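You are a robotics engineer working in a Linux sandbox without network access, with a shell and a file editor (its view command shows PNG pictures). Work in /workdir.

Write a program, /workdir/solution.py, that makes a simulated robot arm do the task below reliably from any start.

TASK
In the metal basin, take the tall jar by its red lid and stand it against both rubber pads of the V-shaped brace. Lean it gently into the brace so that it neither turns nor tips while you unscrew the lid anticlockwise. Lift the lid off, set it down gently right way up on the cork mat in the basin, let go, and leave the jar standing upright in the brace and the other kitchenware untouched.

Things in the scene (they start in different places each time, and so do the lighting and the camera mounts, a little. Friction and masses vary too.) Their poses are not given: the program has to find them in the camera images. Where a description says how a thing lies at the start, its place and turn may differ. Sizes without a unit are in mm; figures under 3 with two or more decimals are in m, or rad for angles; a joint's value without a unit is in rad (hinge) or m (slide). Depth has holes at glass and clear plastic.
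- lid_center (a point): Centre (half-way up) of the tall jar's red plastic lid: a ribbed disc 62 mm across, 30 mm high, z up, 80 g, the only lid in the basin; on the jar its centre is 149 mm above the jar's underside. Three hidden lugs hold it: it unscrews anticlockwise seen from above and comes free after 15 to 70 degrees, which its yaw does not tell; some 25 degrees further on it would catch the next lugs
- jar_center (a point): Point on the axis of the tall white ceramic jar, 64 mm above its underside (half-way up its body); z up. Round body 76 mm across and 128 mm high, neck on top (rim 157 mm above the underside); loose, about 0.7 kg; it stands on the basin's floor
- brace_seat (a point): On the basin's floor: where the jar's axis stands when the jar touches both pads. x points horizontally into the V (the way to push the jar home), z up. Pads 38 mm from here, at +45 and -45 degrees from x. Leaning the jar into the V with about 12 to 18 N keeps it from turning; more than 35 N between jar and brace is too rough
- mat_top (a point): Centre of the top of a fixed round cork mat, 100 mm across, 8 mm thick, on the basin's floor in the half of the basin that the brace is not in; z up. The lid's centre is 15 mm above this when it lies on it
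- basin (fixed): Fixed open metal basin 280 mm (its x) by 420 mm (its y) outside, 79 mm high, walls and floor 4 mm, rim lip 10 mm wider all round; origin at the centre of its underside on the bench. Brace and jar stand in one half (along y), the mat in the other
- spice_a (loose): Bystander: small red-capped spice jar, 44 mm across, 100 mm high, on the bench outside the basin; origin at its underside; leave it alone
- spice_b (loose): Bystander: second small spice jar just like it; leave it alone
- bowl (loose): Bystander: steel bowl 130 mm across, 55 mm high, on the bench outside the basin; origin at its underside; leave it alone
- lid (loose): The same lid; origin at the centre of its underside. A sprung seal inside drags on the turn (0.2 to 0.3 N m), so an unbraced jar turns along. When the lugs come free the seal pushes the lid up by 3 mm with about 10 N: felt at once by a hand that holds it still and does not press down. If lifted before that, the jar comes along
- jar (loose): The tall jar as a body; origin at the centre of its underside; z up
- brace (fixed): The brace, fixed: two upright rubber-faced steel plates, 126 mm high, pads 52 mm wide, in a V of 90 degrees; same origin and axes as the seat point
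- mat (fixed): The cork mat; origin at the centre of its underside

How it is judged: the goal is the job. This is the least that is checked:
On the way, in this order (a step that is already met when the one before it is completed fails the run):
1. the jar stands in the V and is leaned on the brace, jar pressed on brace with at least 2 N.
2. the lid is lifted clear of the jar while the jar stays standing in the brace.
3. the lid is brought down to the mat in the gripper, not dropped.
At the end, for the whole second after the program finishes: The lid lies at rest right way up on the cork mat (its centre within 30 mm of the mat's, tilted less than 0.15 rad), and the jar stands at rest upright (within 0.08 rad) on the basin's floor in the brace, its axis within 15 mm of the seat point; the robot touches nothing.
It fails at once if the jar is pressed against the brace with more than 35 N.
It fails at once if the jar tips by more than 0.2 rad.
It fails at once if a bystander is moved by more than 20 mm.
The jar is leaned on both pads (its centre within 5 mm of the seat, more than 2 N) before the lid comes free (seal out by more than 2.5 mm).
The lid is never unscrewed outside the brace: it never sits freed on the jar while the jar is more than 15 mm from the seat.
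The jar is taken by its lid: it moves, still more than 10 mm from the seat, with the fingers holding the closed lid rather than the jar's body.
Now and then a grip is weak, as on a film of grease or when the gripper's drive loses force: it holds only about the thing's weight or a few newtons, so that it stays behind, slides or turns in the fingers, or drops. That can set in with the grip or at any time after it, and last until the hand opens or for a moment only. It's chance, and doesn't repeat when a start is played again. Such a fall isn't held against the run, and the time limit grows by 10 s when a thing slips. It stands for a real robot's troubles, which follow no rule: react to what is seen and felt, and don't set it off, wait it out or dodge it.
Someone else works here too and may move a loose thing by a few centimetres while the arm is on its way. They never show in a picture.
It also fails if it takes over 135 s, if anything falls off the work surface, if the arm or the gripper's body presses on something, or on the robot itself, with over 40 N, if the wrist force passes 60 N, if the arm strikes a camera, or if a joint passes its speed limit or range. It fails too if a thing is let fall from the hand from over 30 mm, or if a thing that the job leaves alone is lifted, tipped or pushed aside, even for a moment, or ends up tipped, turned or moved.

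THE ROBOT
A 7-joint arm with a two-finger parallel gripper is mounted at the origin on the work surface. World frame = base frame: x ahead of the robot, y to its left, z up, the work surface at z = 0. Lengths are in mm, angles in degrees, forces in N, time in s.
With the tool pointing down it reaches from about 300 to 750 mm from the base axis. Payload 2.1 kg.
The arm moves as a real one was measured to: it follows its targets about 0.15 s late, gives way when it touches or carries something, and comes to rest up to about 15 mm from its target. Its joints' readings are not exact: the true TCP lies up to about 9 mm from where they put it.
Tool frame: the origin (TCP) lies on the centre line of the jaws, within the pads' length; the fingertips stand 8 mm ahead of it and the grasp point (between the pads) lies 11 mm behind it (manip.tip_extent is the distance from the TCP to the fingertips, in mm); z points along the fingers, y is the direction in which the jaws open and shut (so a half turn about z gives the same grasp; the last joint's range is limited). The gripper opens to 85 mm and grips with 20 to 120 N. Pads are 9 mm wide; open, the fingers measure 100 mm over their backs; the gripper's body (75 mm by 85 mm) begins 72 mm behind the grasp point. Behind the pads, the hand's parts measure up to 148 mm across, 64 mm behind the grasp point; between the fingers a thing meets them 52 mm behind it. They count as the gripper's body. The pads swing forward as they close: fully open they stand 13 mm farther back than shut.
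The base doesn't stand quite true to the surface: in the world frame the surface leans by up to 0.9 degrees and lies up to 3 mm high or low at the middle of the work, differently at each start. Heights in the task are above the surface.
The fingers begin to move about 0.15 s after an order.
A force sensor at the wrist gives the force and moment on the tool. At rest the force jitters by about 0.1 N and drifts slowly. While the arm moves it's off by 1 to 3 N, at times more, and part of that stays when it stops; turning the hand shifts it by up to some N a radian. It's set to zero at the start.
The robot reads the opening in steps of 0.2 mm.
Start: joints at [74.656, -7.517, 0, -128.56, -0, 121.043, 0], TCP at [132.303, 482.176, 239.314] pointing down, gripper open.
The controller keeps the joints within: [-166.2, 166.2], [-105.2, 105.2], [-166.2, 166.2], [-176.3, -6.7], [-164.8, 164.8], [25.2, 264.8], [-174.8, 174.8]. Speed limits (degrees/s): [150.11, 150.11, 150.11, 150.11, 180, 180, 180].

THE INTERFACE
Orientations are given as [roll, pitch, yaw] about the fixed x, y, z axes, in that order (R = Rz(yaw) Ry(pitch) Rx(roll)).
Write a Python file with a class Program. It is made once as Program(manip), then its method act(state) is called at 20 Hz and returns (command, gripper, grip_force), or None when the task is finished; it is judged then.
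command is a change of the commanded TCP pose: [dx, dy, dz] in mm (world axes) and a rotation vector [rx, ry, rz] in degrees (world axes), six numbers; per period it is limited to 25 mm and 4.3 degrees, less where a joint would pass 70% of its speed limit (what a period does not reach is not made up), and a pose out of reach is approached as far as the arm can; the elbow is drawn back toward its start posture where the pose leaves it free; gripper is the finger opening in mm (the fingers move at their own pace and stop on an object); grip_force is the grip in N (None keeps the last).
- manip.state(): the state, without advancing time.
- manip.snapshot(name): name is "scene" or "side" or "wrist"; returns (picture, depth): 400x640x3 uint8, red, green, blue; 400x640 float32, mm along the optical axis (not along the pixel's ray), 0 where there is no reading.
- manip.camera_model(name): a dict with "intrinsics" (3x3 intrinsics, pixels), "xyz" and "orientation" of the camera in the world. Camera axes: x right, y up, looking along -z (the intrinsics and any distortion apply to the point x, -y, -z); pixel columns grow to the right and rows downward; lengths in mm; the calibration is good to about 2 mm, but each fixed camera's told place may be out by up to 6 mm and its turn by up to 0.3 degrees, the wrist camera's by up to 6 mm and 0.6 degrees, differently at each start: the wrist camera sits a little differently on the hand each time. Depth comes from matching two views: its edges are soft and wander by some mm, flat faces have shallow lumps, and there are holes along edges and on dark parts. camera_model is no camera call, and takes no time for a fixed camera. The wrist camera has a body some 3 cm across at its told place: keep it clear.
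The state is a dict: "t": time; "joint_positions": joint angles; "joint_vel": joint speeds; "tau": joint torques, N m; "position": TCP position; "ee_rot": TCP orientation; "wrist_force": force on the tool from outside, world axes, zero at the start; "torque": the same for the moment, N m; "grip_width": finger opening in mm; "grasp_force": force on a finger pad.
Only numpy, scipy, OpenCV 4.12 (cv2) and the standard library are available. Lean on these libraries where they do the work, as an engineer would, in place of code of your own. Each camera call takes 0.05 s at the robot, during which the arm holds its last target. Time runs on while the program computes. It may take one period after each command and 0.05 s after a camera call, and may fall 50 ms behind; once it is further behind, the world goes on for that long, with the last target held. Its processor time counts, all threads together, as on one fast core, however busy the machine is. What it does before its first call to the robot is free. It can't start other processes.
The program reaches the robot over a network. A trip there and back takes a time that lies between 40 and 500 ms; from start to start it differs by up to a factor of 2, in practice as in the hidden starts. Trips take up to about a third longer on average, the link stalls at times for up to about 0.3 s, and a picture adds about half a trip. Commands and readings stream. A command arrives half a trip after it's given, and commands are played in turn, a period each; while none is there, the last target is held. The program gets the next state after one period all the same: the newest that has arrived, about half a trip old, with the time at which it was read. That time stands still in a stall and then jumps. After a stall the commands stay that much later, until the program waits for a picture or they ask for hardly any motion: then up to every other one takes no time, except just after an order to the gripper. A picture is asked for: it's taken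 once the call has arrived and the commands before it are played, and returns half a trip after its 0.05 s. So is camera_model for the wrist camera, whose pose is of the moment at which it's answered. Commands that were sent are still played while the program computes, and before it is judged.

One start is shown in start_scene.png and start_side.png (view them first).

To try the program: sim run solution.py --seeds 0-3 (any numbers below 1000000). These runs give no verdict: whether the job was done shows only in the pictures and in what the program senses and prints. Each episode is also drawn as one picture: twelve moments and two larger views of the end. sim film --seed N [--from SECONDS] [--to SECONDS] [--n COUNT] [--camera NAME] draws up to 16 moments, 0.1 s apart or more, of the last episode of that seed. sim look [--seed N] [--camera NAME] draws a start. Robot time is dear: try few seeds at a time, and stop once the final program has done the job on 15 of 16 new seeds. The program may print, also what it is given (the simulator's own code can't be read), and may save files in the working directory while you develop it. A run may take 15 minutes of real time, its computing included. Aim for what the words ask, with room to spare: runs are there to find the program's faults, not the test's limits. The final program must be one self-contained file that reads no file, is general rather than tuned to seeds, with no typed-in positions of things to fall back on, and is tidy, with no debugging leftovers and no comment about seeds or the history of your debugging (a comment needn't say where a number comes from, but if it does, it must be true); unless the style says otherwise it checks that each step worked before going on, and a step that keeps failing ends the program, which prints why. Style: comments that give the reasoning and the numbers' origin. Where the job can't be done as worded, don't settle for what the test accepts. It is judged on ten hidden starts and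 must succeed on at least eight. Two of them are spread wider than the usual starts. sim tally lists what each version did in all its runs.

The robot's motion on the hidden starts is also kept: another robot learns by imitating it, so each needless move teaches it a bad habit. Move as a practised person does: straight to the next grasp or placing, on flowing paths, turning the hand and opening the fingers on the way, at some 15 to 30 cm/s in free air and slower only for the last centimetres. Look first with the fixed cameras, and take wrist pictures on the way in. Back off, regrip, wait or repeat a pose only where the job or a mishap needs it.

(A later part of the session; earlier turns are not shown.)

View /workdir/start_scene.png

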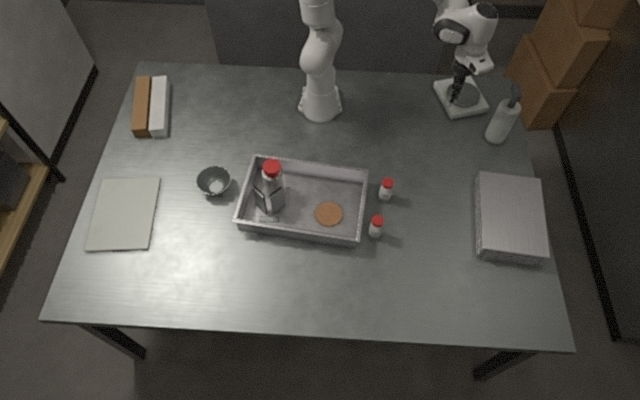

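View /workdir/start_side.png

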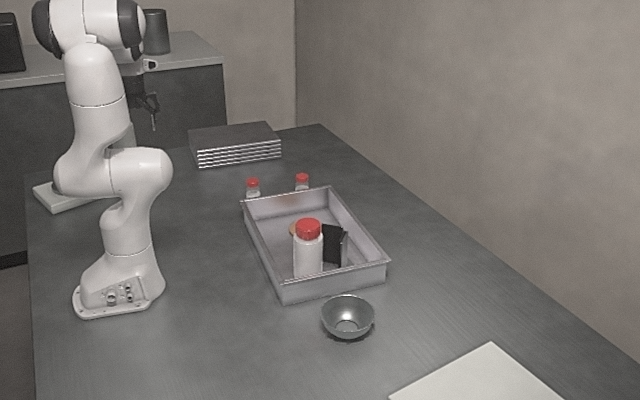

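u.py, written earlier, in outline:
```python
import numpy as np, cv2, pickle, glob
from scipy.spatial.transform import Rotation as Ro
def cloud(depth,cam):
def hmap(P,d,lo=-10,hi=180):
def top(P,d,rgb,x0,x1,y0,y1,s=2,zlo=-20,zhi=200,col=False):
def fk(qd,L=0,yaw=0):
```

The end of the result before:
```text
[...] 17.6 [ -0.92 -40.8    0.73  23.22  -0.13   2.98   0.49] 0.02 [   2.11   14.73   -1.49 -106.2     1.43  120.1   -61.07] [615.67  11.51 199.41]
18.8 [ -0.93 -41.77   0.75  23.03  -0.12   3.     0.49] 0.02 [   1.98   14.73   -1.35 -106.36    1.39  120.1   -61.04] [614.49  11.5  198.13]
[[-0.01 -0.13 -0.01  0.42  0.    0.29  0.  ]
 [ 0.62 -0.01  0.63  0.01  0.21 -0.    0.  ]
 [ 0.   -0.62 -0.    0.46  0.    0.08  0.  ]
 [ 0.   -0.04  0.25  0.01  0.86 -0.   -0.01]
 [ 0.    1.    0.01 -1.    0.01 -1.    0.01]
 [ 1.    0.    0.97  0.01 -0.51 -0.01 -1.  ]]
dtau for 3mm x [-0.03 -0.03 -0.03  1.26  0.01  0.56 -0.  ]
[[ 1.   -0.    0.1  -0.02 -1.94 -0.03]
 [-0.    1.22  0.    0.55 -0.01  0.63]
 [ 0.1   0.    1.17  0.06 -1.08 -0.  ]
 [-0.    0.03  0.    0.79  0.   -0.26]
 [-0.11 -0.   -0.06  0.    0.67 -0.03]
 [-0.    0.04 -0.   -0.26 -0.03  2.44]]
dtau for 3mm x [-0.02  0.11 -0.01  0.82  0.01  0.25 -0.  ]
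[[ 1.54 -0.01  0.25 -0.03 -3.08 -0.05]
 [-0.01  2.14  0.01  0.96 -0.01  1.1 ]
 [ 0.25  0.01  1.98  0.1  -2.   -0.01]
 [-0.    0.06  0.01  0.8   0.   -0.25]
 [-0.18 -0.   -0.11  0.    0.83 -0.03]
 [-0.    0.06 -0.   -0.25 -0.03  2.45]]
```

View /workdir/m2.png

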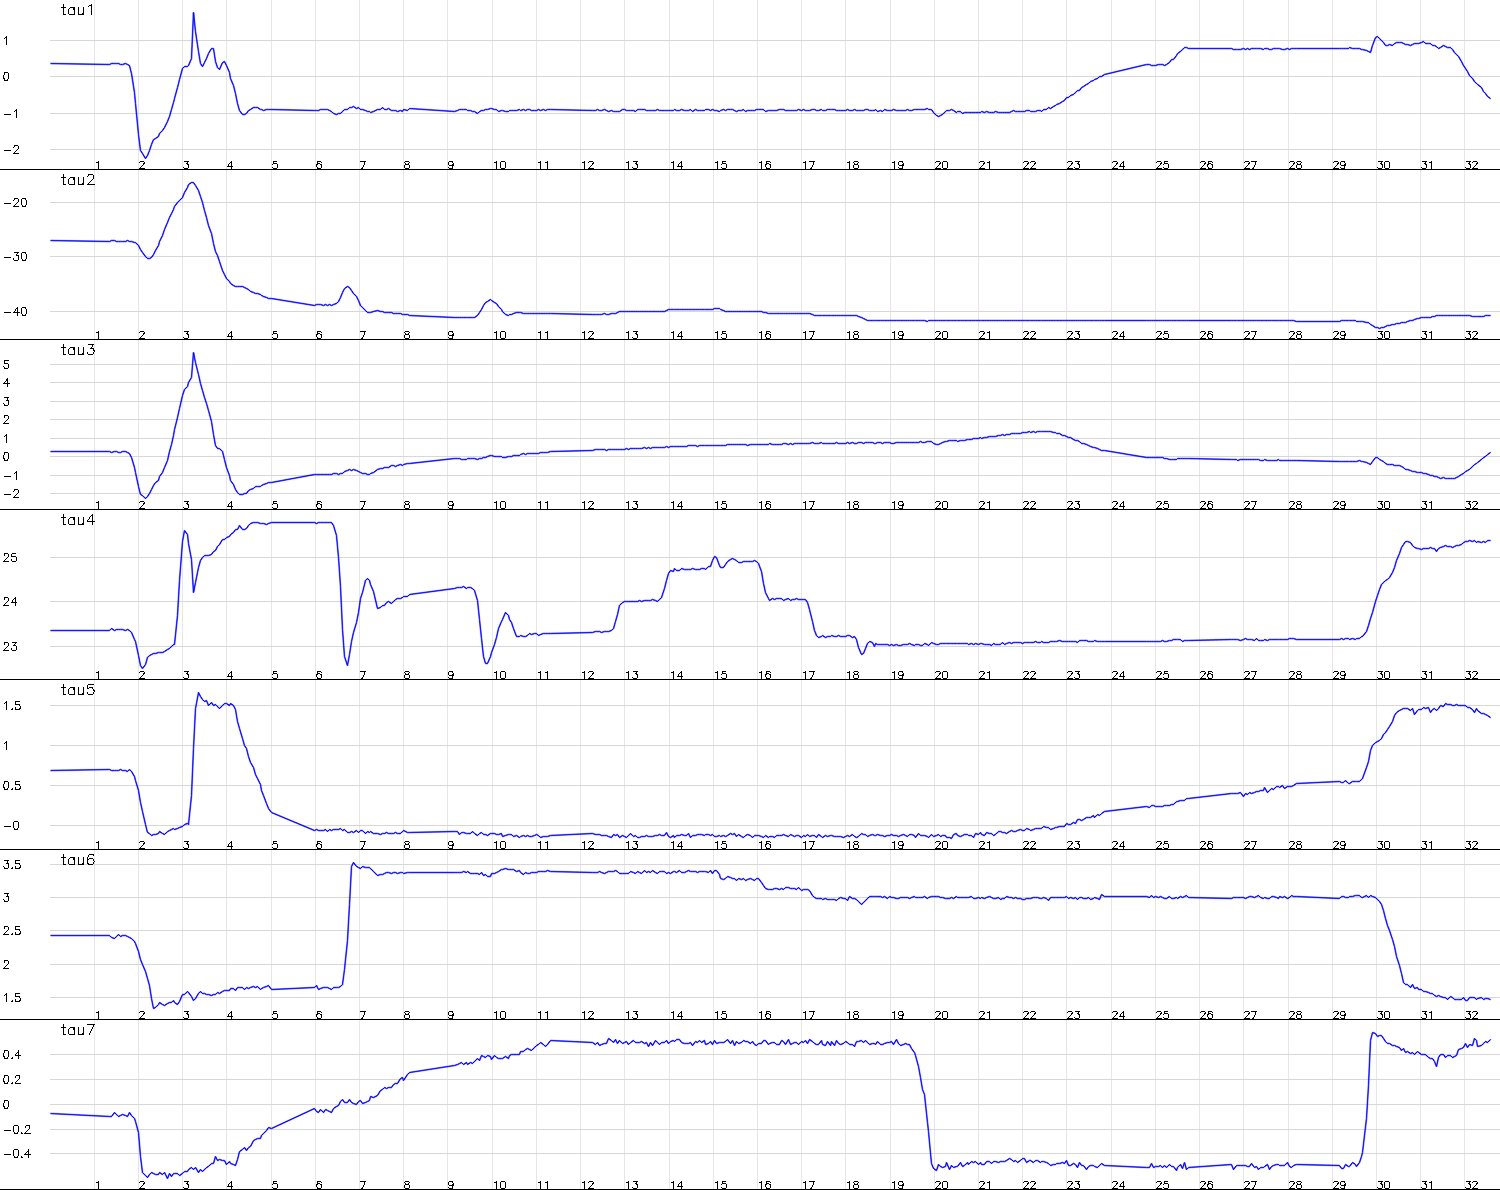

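```bash
cd /workdir; cat > fit.py <<'E'
from u import *
from scipy.optimize import least_squares
np.set_printoptions(precision=3,suppress=True,linewidth=200)
L=290.43; q0=np.array([74.656,-7.517,0,-128.56,0,121.043,0])
def frames(qd):
    T=np.eye(4); out=[]
    for (a,d,al),q in zip(DH,np.radians(qd)):
        ca,sa=np.cos(np.radians(al)),np.sin(np.radians(al)); c,s=np.cos(q),np.sin(q)
        T=T@np.array([[c,-s,0,a/1e3],[s*ca,c*ca,-sa,-sa*d/1e3],[s*sa,c*sa,ca,ca*d/1e3],[0,0,0,1]]); out.append(T)
    return out
def greg(q):
    F=frames(q); Y=np.zeros((7,28)); g=np.array([0,0,9.81])
    for i in range(7):
        for j in range(i+1):
            z=F[j][:3,2]
            Y[j,4*i]=z@np.cross(F[i][:3,3]-F[j][:3,3],g)
            for k in range(3): Y[j,4*i+1+k]=z@np.cross(F[i][:3,k],g)
    return Y
def iksim(log,alpha,mode):
    q=q0.copy(); p0,R0,_=fk(q0,L); out=[]; ps=log[0][0]['position']; y0=log[0][0]['ee_rot'][2]
    for st,p,y,g in log:
        Rd=Ro.from_euler('z',y-y0,degrees=True).as_matrix()@R0; pd=p-ps+p0
        for i in range(3):
            pp,R,J=fk(q,L); J[:3]/=1e3; e=np.r_[(pd-pp)/1e3,Ro.from_matrix(Rd@R.T).as_rotvec()]
            Jp=np.linalg.pinv(J); q=q+np.degrees(Jp@e)
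            if i==0: q=q+(np.eye(7)-Jp@J)@((q0-q)*mode)*alpha
        out.append(q)
    return np.array(out)
if __name__=='__main__':
  D=[pickle.load(open(f,'rb'))[0] for f in sorted(glob.glob('data/e1_*'))]
  D=[[l for l in log if l[0]['t']<29] for log in D]
  for alpha in (.03,.04,.05,.06):
    for lag in (5,7,9):
      A=[];b=[]
      for r,log in enumerate(D):
        Qd=iksim(log,alpha,np.array([0,0,1,0,0,0,0]))
        for k in range(lag+20,len(log)):
            st=log[k][0]; q=st['joint_positions']; v=np.radians(st['joint_vel'])
            if np.abs(log[k][1]-log[k-16][1]).max()>.01 or abs(log[k][2]-log[k-16][2])>.01 or st['t']-log[k-10][0]['t']>.7: continue
            e=np.radians(Qd[k-lag]-q); _,_,J=fk(q,L); J[:3]/=1e3
            bias=np.zeros((7,14)); bias[:,7*r:7*r+7]=0
            A.append(np.c_[np.diag(e),J[:3].T@J[:3]@e,J[3:].T@J[3:]@e,-np.diag(v),greg(q)]); b.append(st['tau'])
      A=np.vstack(A);b=np.concatenate(b)
      x=np.linalg.lstsq(A,b,rcond=1e-7)[0]; print(alpha,lag,(A@x-b).std().round(4),x[:16].round(1))
E
python3 fit.py
```

```text
0.03 5 0.2834 [  4.7  91.7  -3.8  18.8  47.4  32.5  15.3  78.4   5.9  -7.1   6.2  -3.4 -23.5 -25.4  -3.6 -15.1]
0.03 7 0.2839 [  2.7  91.5  -4.8  18.7  47.2  32.2  15.1  79.8   6.1  -7.5   7.   -2.9 -22.7 -27.5  -3.5 -15.7]
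0.03 9 0.2846 [  1.   91.1  -5.5  18.7  46.3  31.8  14.8  81.5   6.2  -7.5   8.2  -2.2 -21.9 -30.3  -3.6 -16.5]
0.04 5 0.1508 [ 29.5  82.9  27.9  16.9  36.2  34.8  14.9  63.3   6.2  12.3  11.1  11.9 -10.7   1.7  -6.  -10.4]
0.04 7 0.1488 [ 29.4  82.4  27.5  16.9  38.2  34.9  14.9  61.3   6.4   9.5  10.8   9.2  -9.5   3.4  -5.8 -10.4]
0.04 9 0.1478 [ 29.3  81.8  27.   16.9  40.   34.9  14.8  59.3   6.6   6.6  10.5   6.4  -8.3   4.4  -5.7 -10.5]
0.05 5 0.1929 [ 17.7  83.8  15.3  18.5  26.8  32.7  14.8  62.3   4.6  12.5  12.5  11.4 -19.   -1.2  -7.4 -11.7]
0.05 7 0.1914 [ 17.3  83.5  14.8  18.5  28.8  32.9  14.9  60.9   4.7  10.5  12.1   9.5 -17.6   1.8  -7.3 -11.4]
0.05 9 0.19 [ 16.9  83.2  14.3  18.4  30.9  33.2  15.   59.6   4.8   8.5  11.8   7.7 -16.3   4.9  -7.1 -11.2]
0.06 5 0.2113 [ 14.5  84.4  12.7  19.2  20.9  31.3  13.9  66.    4.5  14.1  13.2  13.  -25.2  -7.3  -8.1 -13.3]
0.06 7 0.2101 [ 14.1  84.2  12.2  19.1  22.5  31.5  14.1  64.8   4.5  12.2  12.9  11.2 -23.8  -4.3  -8.1 -12.9]
0.06 9 0.209 [ 13.7  83.9  11.7  19.1  24.2  31.7  14.2  63.5   4.6  10.3  12.6   9.4 -22.3  -1.   -8.  -12.5]
```

```bash
cd /workdir; cat > a2.py <<'E'
from u import *
np.set_printoptions(precision=2,suppress=True,linewidth=200)
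W=[]
for f in sorted(glob.glob('data/p_*')):
    d=pickle.load(open(f,'rb')); W.append((*d['wrist'][0],d['wrist'][1],d['state']))
for f in sorted(glob.glob('data/e1_*')):
    log,pics=pickle.load(open(f,'rb'))
    for k in (3,6,7) if len(W)<4 else (3,): W.append((*pics[k][1],pics[k][2],pics[k][5]))
rows=[]
def sc(a,b,c,r,s=5):
    im=np.full((int((r[3]-r[2])*s),int((r[1]-r[0])*s),3),255,np.uint8)
    for g in range(-200,200,10):
        cv2.line(im,(int((g-r[0])*s),0),(int((g-r[0])*s),9999),(0,0,255) if g==0 else (220,220,220)); cv2.line(im,(0,int((g-r[2])*s)),(9999,int((g-r[2])*s)),(0,0,255) if g==0 else (220,220,220))
    col=cv2.applyColorMap((np.clip(c,0,1)*255).astype(np.uint8)[:,None],cv2.COLORMAP_TURBO)[:,0]
    for x,y,k in zip(a,b,col): cv2.circle(im,(int((x-r[0])*s),int((y-r[2])*s)),1,[int(v) for v in k],-1)
    return im
for rgb,dep,cam,st in W:
    P=cloud(dep,cam); T=Ro.from_euler('xyz',st['ee_rot'],degrees=True).inv().apply(P.reshape(-1,3)-st['position'])
    m=(dep.ravel()>0)&(T[:,2]<20)&(T[:,2]>-50); T=T[m]
    rows.append(np.hstack([sc(T[:,1],T[:,2],(T[:,0]+15)/30,(-70,70,-50,15),4),sc(T[:,1],T[:,0],(T[:,2]+50)/60,(-70,70,-30,35),4),sc(T[:,0],T[:,2],(T[:,1]+60)/120,(-30,30,-50,15),4),cv2.resize((np.clip(rgb[230:360,80:480,::-1]*2.,0,255)).astype(np.uint8),None,fx=2,fy=2)]))
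cv2.imwrite('m.png',np.vstack(rows))
rows=[]
for f in sorted(glob.glob('data/e1_*')):
    log,pics=pickle.load(open(f,'rb')); r=[]
    for k in (1,2,3,8):
        n,(rgb,dep),cam,st,a,st2=pics[k]; P=cloud(dep,cam)[dep>0]; c=log[60][1]
        P=P[(P[:,2]>90)&(P[:,2]<180)]; P=P[np.argsort(P[:,2])]
        r.append(sc(P[:,1]-c[1],P[:,0]-c[0],(P[:,2]-90)/90,(-90,60,-45,155),3.5))
        fl=cloud(dep,cam)[dep>0]
        print(k,'lidtop',np.median(P[P[:,2]>155],0),'brace top',np.percentile(P[(P[:,0]>c[0]+50),2],[90,99]))
    rows.append(np.hstack(r))
cv2.imwrite('m1.png',np.vstack(rows))
E
python3 a2.py
```

View /workdir/m.png

View /workdir/m1.png

```text
1 lidtop [118.85  24.65 164.04] brace top [119.47 124.49]
2 lidtop [613.84  -1.12 172.11] brace top [137.05 138.9 ]
3 lidtop [612.77  -0.67 171.83] brace top [137.42 139.1 ]
8 lidtop [611.67   1.16 171.95] brace top [136.82 138.83]
1 lidtop [134.47 -11.6  162.95] brace top [117.49 123.14]
2 lidtop [568.68 -74.85 168.49] brace top [132.   133.33]
3 lidtop [568.58 -74.22 168.18] brace top [131.73 133.  ]
8 lidtop [570.57 -75.55 168.4 ] brace top [131.93 154.61]
```

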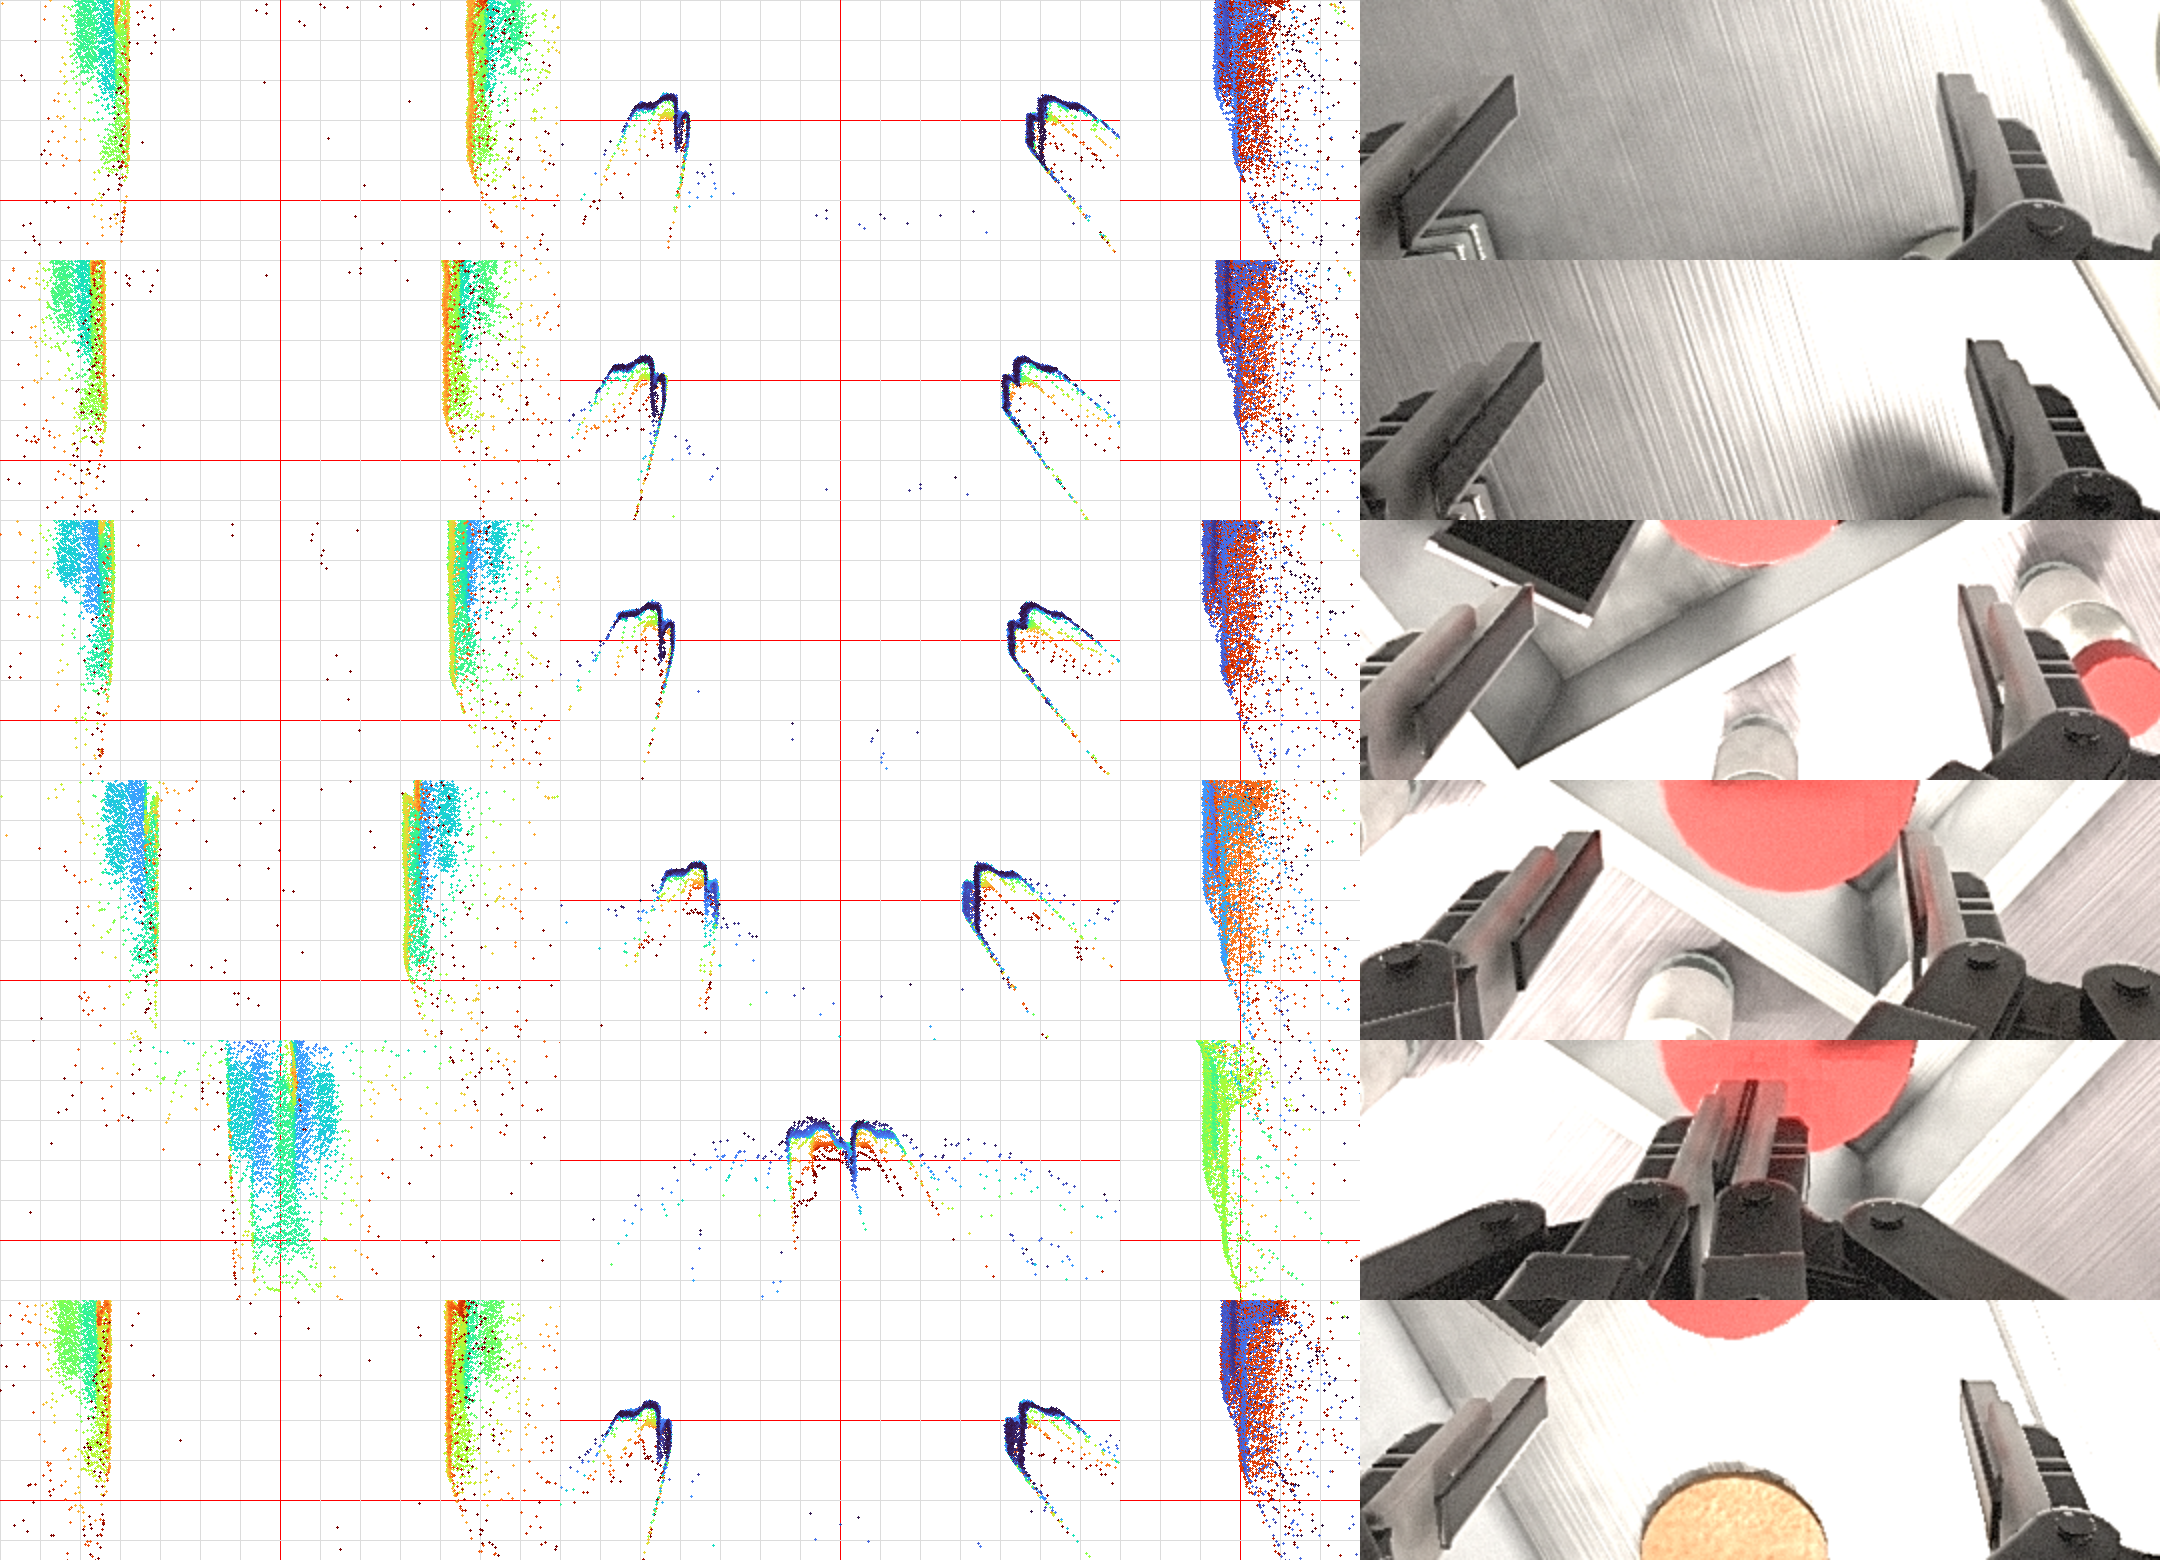

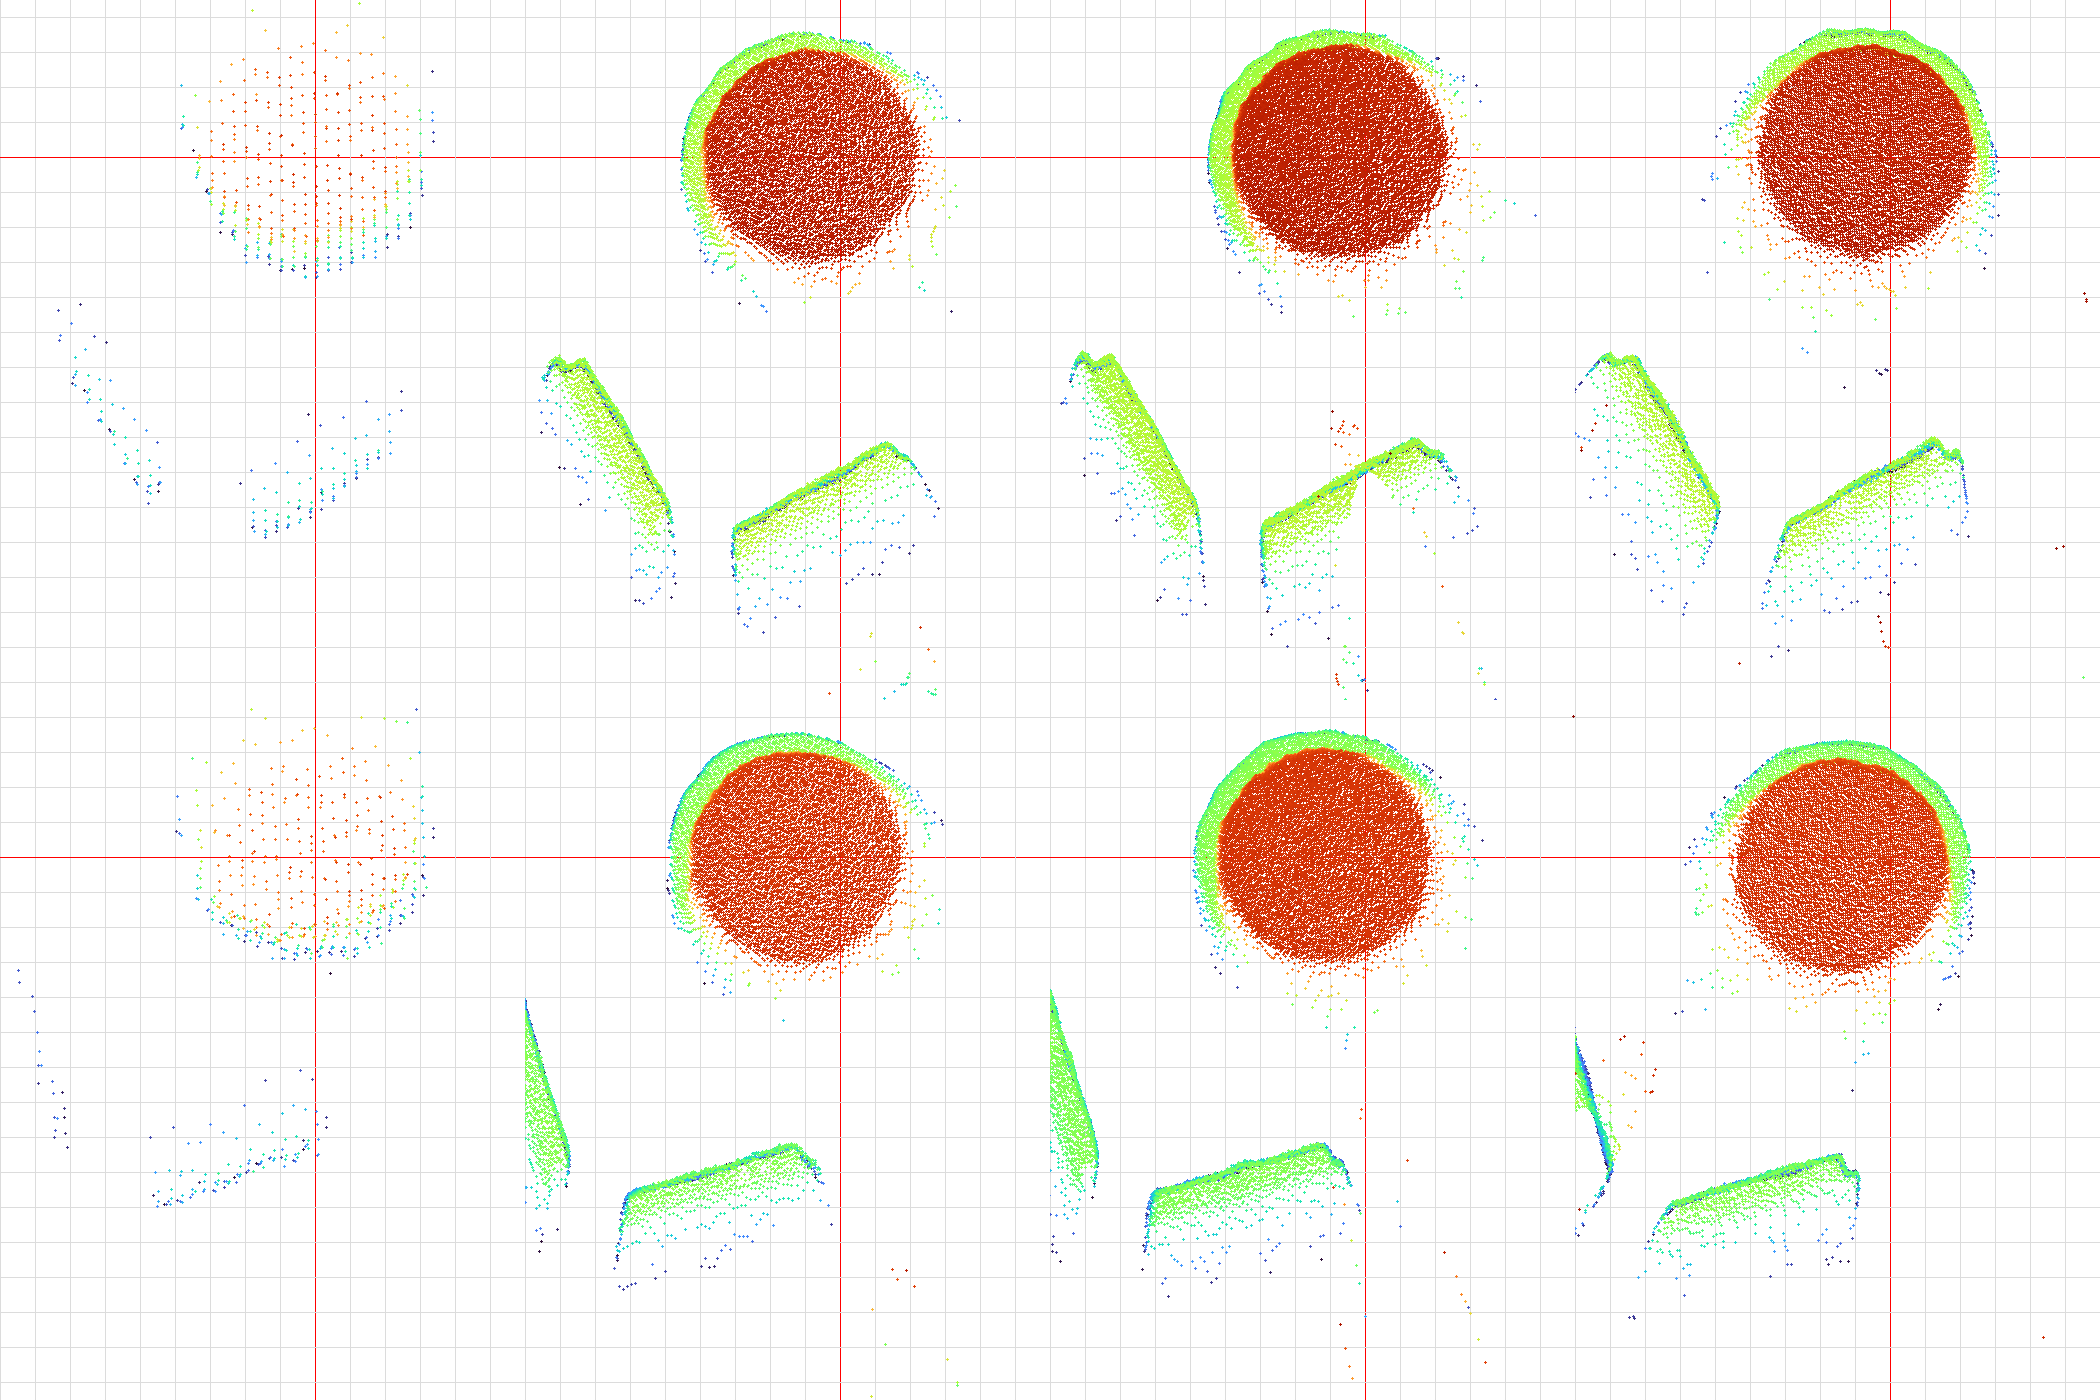

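```bash
cd /workdir; python3 -c "
import cv2,numpy as np
c=[cv2.imread('pics/look_%d.png'%i) for i in range(1,10)]
cv2.imwrite('m.png',np.vstack([np.hstack(c[i*3:i*3+3]) for i in range(3)]))
from u import *
for f in sorted(glob.glob('data/p_*')):
    d=pickle.load(open(f,'rb')); (rgb,dep),cam=d['scene']; P=cloud(dep,cam)
    hsv=cv2.cvtColor(rgb,cv2.COLOR_RGB2HSV)
    m=(hsv[...,1]>70)&(hsv[...,2]>30); n,lab,stt,cen=cv2.connectedComponentsWithStats(m.astype(np.uint8))
    for i in range(1,n):
        if stt[i,4]>40: print(stt[i,4],np.median(hsv[lab==i],0),np.median(rgb[lab==i],0),np.median(P[lab==i],0).round())
"
```

View /workdir/m.png

```text
9446 [ 14. 121.  70.] [70. 52. 36.] [-661. 1323. -306.]
42 [15. 78. 39.] [39. 33. 26.] [-429. 1450.  137.]
1161 [ 14. 113. 121.] [121.  93.  67.] [  87. -728.   49.]
1600 [20. 95. 92.] [92. 80. 57.] [  181. -1529.  -596.]
336 [  2.  141.5 142. ] [142.  68.  64.] [597.  -7. 158.]
78 [  3.  87. 160.] [160. 113. 108.] [544. 366.  92.]
532 [ 15. 118. 134.] [134. 103.  73.] [651. 207.   4.]
104 [  2.  121.  144.5] [144.5  81.   77. ] [676. 407.  90.]
11484 [ 14. 122.  61.] [61. 45. 32.] [-655. 1357. -256.]
1029 [ 15. 109.  89.] [89. 69. 51.] [  75. -726.   54.]
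48 [19.  82.5 78. ] [78.  68.  52.5] [  -38. -1498.  -224.]
2238 [19. 89. 67.] [67. 58. 43.] [  269. -1520.  -598.]
309 [  1. 137. 118.] [118.  56.  54.] [ 568. -148.  172.]
84 [  2.  101.  130.5] [130.5  79.   77. ] [567. 255. 111.]
506 [ 15.  93. 110.] [110.  90.  71.] [682.  81.  20.]
91 [  2.  97. 128.] [128.  81.  78.] [724. 242. 108.]
```

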